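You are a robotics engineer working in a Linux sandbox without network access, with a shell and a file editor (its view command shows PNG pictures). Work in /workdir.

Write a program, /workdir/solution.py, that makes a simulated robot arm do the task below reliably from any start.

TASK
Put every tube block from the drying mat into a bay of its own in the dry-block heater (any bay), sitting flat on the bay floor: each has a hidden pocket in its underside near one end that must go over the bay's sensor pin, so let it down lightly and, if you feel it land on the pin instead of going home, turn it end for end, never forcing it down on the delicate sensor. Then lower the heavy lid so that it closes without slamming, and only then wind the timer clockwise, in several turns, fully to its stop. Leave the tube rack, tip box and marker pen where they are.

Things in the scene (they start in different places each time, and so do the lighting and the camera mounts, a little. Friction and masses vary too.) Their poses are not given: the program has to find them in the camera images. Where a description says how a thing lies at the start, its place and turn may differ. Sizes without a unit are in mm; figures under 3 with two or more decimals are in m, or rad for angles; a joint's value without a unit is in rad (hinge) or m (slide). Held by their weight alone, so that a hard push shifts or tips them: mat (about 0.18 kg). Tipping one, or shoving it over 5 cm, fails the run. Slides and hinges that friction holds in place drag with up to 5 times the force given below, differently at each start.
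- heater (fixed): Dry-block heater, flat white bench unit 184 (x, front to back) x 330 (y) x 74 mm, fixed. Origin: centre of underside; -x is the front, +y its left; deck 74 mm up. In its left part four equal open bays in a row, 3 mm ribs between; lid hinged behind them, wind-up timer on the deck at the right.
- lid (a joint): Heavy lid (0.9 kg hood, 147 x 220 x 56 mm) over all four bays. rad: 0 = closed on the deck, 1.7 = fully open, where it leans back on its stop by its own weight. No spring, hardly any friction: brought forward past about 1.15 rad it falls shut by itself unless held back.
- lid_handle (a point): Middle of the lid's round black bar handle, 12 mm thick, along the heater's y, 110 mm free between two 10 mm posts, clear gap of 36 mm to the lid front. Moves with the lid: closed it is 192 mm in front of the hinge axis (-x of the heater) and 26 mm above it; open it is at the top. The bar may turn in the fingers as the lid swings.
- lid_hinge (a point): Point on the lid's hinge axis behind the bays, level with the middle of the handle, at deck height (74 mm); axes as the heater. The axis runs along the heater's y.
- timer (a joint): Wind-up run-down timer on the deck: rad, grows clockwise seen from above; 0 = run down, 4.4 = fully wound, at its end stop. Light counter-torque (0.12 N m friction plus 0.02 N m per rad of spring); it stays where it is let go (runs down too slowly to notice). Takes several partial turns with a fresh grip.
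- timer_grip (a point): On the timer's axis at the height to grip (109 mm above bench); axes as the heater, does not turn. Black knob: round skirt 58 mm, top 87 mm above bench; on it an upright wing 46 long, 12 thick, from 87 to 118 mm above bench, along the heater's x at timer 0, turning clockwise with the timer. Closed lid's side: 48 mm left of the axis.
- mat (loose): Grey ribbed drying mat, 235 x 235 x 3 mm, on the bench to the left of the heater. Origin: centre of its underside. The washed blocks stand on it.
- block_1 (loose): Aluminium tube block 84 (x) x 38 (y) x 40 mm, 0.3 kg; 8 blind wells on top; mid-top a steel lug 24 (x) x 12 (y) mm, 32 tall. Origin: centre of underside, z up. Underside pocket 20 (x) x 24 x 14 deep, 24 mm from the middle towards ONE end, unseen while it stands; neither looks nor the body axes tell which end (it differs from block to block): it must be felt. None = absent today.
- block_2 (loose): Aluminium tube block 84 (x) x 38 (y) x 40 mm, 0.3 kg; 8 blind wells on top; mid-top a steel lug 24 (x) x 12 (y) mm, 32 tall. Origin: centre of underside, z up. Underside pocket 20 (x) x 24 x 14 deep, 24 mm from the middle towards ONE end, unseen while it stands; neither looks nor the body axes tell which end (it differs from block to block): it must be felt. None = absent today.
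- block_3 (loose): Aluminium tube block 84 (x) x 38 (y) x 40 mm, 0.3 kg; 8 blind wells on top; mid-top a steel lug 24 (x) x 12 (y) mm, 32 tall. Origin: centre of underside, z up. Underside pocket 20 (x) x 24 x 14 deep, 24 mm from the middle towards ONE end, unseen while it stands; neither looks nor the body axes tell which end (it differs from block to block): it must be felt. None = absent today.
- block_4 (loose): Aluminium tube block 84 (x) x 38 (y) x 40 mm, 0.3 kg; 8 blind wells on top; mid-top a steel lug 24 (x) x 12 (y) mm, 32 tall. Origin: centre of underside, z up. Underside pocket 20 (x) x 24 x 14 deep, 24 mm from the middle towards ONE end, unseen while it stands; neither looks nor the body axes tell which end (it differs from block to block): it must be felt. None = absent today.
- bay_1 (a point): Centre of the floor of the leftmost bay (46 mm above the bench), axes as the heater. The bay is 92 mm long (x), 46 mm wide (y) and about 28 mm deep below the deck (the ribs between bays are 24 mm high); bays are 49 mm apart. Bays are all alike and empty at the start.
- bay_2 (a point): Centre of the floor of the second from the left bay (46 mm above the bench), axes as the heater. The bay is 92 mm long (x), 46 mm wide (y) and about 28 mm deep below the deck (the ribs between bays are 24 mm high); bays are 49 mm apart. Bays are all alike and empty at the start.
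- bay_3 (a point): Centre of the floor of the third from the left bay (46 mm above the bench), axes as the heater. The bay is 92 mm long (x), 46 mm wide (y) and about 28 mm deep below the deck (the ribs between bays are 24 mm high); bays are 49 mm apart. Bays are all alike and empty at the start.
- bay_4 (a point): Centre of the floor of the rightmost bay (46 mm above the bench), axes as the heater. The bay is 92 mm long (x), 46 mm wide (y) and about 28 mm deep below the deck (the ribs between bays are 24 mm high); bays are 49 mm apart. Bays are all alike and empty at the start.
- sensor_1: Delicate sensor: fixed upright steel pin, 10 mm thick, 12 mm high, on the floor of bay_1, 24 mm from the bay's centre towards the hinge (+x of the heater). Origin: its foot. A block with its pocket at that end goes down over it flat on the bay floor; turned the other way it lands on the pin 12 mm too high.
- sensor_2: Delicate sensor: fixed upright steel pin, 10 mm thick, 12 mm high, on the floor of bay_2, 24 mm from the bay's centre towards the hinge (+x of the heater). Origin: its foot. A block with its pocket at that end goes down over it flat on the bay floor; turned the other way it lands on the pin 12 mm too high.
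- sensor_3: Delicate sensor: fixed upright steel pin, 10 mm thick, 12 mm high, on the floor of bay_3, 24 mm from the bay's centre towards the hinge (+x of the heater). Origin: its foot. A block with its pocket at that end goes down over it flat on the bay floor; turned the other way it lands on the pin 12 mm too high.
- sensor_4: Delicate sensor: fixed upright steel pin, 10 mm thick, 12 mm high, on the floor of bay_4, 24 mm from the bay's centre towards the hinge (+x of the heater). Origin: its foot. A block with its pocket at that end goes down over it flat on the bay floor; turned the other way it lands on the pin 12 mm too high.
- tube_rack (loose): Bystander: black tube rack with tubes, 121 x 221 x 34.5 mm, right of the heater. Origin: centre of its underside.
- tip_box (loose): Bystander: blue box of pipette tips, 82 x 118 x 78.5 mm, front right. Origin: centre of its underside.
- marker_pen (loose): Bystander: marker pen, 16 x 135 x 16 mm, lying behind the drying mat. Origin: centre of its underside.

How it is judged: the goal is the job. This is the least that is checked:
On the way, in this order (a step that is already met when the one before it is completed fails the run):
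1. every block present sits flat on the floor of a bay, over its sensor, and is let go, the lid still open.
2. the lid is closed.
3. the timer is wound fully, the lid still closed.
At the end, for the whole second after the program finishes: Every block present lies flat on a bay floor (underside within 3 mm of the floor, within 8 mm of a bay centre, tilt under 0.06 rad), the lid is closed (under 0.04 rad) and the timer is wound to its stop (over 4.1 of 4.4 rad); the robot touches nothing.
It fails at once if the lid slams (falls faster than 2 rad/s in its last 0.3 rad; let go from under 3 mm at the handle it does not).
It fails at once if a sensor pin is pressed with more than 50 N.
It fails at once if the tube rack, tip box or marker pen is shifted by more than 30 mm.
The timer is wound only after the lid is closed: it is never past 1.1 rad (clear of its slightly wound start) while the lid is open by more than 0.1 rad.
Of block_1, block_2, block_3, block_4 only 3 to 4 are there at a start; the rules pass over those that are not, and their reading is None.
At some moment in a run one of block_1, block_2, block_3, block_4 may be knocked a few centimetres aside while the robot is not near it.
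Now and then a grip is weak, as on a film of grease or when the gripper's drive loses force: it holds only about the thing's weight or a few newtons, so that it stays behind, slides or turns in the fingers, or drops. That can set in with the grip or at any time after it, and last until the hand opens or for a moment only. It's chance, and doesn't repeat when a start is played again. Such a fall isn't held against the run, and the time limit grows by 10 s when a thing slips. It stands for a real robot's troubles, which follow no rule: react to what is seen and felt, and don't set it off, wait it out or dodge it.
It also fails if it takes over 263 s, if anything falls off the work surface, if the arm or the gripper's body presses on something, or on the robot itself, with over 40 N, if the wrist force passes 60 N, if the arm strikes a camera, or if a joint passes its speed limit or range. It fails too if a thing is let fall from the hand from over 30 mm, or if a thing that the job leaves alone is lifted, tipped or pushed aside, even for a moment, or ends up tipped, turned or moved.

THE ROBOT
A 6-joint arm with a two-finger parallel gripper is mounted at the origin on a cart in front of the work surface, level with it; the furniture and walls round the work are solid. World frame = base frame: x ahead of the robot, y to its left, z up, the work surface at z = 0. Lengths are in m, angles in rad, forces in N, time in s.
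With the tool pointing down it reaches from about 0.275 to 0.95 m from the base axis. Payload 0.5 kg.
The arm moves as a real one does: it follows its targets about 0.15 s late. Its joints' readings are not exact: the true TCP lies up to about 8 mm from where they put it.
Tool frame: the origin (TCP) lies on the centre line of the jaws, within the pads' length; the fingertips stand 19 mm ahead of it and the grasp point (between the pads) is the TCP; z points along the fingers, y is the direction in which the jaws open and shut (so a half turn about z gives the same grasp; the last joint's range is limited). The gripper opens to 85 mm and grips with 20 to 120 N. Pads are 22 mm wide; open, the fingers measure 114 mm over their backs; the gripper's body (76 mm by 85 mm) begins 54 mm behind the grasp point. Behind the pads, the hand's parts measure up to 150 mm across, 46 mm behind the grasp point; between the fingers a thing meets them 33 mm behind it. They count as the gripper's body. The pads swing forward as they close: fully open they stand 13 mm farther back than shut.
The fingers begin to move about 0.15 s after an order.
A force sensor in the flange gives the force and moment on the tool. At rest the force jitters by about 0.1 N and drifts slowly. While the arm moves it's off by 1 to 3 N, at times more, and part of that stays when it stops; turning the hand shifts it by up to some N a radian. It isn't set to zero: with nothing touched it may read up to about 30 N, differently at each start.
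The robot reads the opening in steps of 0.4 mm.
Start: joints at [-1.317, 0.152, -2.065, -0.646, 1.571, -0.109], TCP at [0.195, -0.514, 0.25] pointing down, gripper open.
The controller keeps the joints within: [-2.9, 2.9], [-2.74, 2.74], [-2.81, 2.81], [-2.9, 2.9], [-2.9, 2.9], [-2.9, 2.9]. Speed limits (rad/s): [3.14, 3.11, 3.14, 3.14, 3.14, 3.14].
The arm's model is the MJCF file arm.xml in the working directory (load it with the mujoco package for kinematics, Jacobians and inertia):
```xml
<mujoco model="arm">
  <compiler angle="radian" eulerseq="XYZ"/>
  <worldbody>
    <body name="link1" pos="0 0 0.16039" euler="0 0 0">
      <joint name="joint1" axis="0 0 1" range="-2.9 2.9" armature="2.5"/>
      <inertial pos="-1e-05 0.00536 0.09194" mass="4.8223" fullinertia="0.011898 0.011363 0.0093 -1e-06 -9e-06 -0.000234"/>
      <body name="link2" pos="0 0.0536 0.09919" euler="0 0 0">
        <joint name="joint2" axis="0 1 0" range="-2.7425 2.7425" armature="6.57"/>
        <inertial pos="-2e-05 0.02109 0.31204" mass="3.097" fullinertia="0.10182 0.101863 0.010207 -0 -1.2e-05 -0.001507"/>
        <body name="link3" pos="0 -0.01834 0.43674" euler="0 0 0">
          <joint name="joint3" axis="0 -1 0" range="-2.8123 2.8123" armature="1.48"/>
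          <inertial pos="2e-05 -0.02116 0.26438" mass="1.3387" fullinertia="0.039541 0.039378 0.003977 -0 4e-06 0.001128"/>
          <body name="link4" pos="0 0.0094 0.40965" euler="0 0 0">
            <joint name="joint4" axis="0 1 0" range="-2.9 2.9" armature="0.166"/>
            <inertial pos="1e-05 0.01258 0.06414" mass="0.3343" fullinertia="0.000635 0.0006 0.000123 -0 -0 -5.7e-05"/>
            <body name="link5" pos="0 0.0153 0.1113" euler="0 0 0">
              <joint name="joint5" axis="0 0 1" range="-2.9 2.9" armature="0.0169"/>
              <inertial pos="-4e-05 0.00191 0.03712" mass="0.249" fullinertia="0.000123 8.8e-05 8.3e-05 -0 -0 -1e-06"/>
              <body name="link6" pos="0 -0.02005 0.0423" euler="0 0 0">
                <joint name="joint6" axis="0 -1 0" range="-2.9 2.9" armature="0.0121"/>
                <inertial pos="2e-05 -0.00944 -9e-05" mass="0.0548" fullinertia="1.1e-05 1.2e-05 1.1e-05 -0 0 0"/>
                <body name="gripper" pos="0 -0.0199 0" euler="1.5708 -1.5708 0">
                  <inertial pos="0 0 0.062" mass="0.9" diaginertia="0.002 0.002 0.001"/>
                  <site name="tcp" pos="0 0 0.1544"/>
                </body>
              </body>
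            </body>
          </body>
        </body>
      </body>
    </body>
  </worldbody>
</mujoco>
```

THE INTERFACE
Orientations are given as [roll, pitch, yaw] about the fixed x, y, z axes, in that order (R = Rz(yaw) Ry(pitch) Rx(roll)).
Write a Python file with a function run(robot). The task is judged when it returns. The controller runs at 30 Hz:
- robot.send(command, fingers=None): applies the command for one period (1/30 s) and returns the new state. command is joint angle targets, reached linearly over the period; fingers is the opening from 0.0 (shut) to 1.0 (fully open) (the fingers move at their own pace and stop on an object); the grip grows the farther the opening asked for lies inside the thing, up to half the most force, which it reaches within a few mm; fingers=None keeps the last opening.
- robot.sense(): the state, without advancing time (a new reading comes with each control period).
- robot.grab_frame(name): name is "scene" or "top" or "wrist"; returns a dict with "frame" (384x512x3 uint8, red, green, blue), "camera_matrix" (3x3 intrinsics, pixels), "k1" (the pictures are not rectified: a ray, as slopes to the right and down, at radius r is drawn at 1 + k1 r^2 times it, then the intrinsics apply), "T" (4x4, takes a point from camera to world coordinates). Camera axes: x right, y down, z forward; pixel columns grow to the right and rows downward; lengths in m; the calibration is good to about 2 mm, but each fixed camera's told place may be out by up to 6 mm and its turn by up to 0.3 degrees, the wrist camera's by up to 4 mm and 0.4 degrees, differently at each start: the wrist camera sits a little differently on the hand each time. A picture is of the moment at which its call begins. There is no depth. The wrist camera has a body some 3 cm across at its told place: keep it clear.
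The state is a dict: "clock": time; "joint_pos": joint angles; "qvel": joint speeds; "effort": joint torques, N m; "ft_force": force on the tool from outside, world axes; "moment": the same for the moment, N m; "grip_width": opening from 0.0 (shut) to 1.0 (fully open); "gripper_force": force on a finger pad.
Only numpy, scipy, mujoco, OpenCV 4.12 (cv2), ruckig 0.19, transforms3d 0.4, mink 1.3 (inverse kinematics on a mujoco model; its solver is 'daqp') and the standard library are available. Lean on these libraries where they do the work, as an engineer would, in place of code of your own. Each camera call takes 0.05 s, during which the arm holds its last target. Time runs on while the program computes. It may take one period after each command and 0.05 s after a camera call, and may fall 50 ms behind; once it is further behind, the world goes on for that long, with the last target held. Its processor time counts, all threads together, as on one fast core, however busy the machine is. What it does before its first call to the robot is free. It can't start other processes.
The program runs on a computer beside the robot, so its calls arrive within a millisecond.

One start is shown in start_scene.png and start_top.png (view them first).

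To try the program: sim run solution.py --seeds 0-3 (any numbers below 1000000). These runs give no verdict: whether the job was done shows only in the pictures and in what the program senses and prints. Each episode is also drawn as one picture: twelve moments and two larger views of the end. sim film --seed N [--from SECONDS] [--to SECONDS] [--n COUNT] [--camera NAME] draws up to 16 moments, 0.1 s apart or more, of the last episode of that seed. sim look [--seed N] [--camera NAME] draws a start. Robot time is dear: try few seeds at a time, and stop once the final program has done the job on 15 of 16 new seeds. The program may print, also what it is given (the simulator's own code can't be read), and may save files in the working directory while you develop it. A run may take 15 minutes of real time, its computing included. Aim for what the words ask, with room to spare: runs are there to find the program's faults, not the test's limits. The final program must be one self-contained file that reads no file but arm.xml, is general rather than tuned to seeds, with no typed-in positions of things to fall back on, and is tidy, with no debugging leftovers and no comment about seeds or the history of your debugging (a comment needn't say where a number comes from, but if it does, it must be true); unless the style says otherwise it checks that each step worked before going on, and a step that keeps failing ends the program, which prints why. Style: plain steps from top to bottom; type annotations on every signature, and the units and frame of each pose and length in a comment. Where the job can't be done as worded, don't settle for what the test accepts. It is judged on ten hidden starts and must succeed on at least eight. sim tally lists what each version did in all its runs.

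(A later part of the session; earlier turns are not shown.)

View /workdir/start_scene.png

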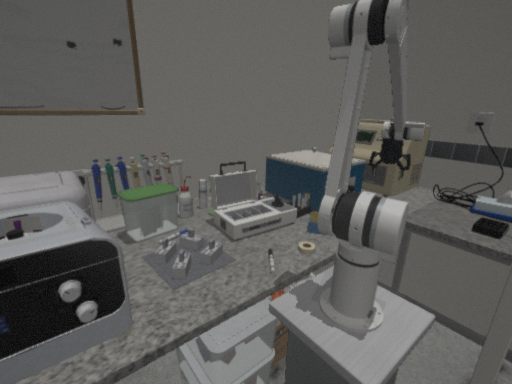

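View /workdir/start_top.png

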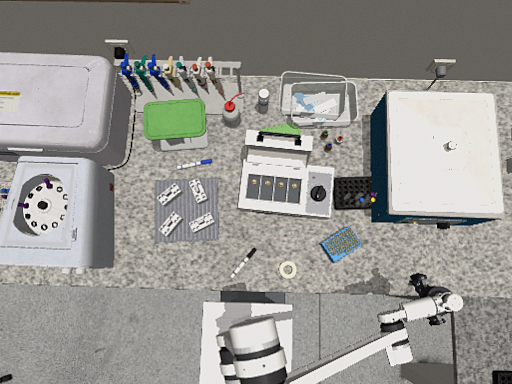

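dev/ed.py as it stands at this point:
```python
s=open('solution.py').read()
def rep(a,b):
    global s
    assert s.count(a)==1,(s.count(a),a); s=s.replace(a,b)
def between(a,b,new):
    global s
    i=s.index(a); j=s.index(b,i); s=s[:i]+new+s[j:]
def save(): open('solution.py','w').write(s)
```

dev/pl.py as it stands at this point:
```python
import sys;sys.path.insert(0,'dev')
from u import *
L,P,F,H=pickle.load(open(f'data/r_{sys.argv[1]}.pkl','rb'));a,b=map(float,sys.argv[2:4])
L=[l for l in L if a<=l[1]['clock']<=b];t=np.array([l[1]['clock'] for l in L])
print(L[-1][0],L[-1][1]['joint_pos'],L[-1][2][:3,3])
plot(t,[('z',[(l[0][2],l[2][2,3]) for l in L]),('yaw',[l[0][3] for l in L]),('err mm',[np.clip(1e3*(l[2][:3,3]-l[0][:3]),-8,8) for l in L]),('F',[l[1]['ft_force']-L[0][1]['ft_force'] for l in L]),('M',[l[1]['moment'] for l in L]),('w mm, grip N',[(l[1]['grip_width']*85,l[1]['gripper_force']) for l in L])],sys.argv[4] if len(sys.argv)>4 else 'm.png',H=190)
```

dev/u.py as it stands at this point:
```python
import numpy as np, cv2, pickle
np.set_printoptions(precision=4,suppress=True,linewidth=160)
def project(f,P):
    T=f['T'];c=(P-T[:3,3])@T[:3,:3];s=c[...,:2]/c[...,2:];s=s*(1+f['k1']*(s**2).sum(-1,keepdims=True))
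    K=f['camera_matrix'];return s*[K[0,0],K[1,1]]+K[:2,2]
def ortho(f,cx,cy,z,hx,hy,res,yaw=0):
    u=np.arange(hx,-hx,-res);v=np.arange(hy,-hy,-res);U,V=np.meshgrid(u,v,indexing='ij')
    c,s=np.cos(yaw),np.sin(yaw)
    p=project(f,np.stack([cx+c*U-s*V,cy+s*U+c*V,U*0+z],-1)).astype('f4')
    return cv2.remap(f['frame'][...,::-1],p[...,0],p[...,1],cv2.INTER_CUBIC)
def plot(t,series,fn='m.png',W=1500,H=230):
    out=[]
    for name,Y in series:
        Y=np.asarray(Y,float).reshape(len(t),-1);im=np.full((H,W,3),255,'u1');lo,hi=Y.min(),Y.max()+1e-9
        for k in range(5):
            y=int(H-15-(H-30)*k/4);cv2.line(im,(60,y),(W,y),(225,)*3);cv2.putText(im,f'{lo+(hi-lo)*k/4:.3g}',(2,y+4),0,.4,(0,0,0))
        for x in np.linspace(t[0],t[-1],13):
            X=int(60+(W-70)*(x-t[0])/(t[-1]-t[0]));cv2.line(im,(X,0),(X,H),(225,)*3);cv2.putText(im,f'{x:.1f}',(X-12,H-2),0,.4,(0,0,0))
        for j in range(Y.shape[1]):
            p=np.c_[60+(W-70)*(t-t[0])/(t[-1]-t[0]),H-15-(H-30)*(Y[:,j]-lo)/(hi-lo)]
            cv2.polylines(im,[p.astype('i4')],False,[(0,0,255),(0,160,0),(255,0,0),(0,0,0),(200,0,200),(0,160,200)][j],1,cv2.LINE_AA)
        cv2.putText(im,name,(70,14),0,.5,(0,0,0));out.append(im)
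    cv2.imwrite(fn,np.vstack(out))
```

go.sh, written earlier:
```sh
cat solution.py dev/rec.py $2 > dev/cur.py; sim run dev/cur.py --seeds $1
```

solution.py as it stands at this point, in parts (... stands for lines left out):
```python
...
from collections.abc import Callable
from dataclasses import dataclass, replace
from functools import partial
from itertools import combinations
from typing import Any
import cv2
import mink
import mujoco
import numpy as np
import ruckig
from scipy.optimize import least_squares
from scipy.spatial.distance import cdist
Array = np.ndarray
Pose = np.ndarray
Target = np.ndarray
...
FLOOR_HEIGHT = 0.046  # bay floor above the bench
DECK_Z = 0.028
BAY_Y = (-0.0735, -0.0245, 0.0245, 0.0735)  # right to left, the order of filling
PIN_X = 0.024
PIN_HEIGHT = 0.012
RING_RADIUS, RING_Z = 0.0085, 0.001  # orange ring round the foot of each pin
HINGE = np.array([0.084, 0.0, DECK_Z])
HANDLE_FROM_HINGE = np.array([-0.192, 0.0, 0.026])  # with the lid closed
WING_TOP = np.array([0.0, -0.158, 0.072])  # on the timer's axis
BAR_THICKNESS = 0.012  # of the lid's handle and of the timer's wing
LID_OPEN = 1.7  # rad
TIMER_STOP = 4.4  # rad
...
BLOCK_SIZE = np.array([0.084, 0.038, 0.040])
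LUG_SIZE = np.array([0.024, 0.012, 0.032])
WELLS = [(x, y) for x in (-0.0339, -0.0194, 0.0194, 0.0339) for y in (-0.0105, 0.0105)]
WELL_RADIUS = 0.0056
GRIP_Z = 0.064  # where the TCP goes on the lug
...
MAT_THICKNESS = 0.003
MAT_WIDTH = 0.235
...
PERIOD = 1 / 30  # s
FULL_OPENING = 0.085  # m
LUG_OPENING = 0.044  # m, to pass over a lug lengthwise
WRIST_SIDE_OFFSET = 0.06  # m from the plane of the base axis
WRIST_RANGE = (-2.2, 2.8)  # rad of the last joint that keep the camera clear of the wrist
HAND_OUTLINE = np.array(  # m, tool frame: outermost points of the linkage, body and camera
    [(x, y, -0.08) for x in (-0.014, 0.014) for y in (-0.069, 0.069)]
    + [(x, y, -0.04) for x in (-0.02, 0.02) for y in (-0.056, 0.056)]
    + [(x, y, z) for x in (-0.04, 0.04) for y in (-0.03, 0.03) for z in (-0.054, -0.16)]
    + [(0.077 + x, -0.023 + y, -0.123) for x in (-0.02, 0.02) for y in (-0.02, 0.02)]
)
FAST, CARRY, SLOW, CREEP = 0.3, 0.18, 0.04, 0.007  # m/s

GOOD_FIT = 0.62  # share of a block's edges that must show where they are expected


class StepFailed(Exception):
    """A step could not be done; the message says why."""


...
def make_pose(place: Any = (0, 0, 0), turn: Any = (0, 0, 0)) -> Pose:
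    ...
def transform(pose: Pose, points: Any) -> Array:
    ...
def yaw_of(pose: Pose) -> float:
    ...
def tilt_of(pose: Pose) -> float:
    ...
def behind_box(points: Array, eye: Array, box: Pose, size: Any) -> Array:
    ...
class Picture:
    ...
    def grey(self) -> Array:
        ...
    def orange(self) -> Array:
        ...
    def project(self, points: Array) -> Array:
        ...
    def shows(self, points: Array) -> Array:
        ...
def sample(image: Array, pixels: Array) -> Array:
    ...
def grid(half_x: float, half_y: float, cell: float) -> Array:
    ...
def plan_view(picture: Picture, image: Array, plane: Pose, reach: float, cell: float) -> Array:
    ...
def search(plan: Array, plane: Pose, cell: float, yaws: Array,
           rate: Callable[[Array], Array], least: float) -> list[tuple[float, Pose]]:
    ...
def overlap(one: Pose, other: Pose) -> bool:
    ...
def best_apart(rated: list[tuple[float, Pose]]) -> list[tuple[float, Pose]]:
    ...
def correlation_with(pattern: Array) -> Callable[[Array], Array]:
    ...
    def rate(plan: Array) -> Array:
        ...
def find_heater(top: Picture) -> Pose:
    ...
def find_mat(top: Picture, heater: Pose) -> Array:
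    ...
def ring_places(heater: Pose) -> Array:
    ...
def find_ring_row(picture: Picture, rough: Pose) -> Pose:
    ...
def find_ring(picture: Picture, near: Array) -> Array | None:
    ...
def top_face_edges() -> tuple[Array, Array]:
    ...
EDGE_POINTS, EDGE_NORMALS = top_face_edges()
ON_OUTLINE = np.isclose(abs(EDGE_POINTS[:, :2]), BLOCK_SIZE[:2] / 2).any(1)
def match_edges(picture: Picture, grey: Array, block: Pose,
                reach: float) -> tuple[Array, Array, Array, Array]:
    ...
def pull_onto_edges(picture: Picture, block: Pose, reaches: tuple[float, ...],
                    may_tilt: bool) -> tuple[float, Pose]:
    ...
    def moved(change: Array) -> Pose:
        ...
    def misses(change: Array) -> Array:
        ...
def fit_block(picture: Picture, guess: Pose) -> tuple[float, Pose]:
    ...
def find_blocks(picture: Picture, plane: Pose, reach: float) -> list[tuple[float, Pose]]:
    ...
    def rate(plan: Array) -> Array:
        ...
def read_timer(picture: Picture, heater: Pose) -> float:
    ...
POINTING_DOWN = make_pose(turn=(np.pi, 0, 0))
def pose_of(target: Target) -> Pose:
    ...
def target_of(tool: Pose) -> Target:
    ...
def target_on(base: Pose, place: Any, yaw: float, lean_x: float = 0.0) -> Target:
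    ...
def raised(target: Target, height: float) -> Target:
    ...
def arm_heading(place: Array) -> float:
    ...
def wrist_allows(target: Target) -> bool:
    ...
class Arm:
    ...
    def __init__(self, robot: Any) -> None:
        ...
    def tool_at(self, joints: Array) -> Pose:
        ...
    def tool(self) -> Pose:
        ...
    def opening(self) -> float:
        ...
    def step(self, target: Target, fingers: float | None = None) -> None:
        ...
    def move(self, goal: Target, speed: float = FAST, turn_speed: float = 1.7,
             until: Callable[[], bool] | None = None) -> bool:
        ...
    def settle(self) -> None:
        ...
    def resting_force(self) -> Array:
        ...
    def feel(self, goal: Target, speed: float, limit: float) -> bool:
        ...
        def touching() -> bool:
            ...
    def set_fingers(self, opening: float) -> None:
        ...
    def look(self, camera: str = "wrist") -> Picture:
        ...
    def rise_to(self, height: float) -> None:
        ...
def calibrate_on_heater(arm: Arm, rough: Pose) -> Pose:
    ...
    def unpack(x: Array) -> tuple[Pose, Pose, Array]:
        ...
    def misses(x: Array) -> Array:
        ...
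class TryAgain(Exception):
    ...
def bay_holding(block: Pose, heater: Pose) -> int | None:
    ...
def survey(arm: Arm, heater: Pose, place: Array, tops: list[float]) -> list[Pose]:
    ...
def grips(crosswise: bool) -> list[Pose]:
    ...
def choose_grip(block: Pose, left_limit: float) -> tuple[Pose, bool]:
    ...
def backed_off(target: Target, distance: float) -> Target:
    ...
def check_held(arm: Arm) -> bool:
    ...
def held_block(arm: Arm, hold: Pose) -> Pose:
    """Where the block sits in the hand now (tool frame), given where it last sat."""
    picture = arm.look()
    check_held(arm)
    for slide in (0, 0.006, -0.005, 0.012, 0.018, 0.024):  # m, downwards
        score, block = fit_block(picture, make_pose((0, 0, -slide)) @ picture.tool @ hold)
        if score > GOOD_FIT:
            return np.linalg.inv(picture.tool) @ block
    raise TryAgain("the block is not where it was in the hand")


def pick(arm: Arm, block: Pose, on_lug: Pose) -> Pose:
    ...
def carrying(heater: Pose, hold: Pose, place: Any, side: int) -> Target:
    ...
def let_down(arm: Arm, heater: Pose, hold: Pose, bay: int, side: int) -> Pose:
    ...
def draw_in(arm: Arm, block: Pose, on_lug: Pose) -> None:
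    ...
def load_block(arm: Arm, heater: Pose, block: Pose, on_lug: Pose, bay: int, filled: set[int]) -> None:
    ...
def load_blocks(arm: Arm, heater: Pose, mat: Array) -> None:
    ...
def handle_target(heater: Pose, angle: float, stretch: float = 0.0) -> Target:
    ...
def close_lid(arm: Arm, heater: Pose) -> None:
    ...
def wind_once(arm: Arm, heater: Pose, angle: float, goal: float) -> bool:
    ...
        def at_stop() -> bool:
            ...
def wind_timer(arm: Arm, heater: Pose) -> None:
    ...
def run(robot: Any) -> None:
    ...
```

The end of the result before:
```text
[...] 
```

```bash
cd /workdir; python - <<'E'
import sys;sys.path.insert(0,'dev')
from ed import *
rep("GOOD_FIT = 0.62","GOOD_FIT = 0.58")
between("    for slide in (0, 0.006","def pick(",'''    fits = []
    for slide in (0, 0.007, 0.014, 0.021):  # m, downwards
        fits.append(fit_block(picture, make_pose((0, 0, -slide)) @ picture.tool @ hold))
        if fits[-1][0] > GOOD_FIT + 0.12:
            break
    score, block = best_apart(fits)[0]
    if score < GOOD_FIT:
        raise TryAgain("the block is not where it was in the hand")
    return np.linalg.inv(picture.tool) @ block


''')
save()
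E
time sh go.sh 1-2
```

```text
seed 1: stopped at 142.45 s: the force at the wrist passed 60 N (142.45 s, 3.53 s of it while the program computed)
  peaks (forces smoothed over 0.04 s; joint_speed as a share of its limit): {'wrist_N': 60.6, 'joint_speed': 0.63}
  printed:
    heater found; the views agree to 0.09 pixels
      [dev] heater [0.486  0.0697 0.0506] 0.108 rough err [-7.5  8.3 -4.6] mount [ 1.5 -1.4 -0.4] dq [ 0.0017 -0.0081] cam [ 0.077 -0.023 -0.123]
      it stops 11.6 mm above the floor
    block seated in bay 4 at 43 s
      it stops 11.7 mm above the floor
    block seated in bay 3 at 75 s
    block seated in bay 2 at 97 s
      drawing a block in from the mat's edge
    block seated in bay 1 at 134 s
    Traceback (most recent call last):
      File "/workdir/dev/cur.py", line 948, in run
        try:_run(robot)
            ~~~~^^^^^^^
      File "/workdir/dev/cur.py", line 923, in run
        close_lid(arm, heater)
        ~~~~~~~~~^^^^^^^^^^^^^
      File "/workdir/dev/cur.py", line 854, in close_lid
        arm.step(handle_target(heater, angle, stretch))
        ~~~~~~~~^^^^^^^^^^^^^^^^^^^^^^^^^^^^^^^^^^^^^^^
      File "/workdir/dev/cur.py", line 938, in _s
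        _step(self,t,fingers);_LOG.append((np.array(t),self.state,self.tool()))
        ~~~~~^^^^^^^^^^^^^^^^
      File "/workdir/dev/cur.py", line 476, in step
        self.state = self.robot.send(self.ordered.q - self.joint_error, fingers=fingers)
                     ~~~~~~~~~~~~~~~^^^^^^^^^^^^^^^^^^^^^^^^^^^^^^^^^^^^^^^^^^^^^^^^^^^^
    Over: ended
    
      [dev] data/r_19600.pkl
seed 2: ran (5.67 s, 0.17 s of it while the program computed)
  peaks (forces smoothed over 0.04 s; joint_speed as a share of its limit): {'wrist_N': 0.96, 'joint_speed': 0.29}
  printed:
    stopped: too few pins in view to calibrate the wrist camera
      [dev] data/r_46255.pkl
seed 1 drawn, picture: /workdir/pics/film_17_1.png
seed 2 drawn, picture: /workdir/pics/film_17_2.png
2 run

real	1m54.501s
user	0m0.050s
sys	0m0.015s
```

```bash
cd /workdir; python dev/pl.py 19600 136 143; python - <<'E'
import sys;sys.path[:0]=['dev','.']
import u,pickle
from solution import *
L,P,F,H=pickle.load(open('data/r_46255.pkl','rb'))
I=[]
for t,d in P[1:]:
    p=Picture(**d);I.append(np.hstack([p.rgb[...,::-1],cv2.cvtColor((p.orange()*255).astype('u1'),cv2.COLOR_GRAY2BGR)]))
cv2.imwrite('m2.png',np.vstack(I))
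E
sim film --seed 1 --from 139 --to 142.4 --n 6
```

View /workdir/m.png

View /workdir/m2.png

View /workdir/pics/film_17_1.png

```text
[ 0.4235  0.0629  0.1945 -1.4626  0.2139  0.    ] [ 0.0025  0.003  -2.5215 -1.1699  1.5911  1.4655] [0.4296 0.0634 0.205 ]
picture: /workdir/pics/part_1_1.png
```

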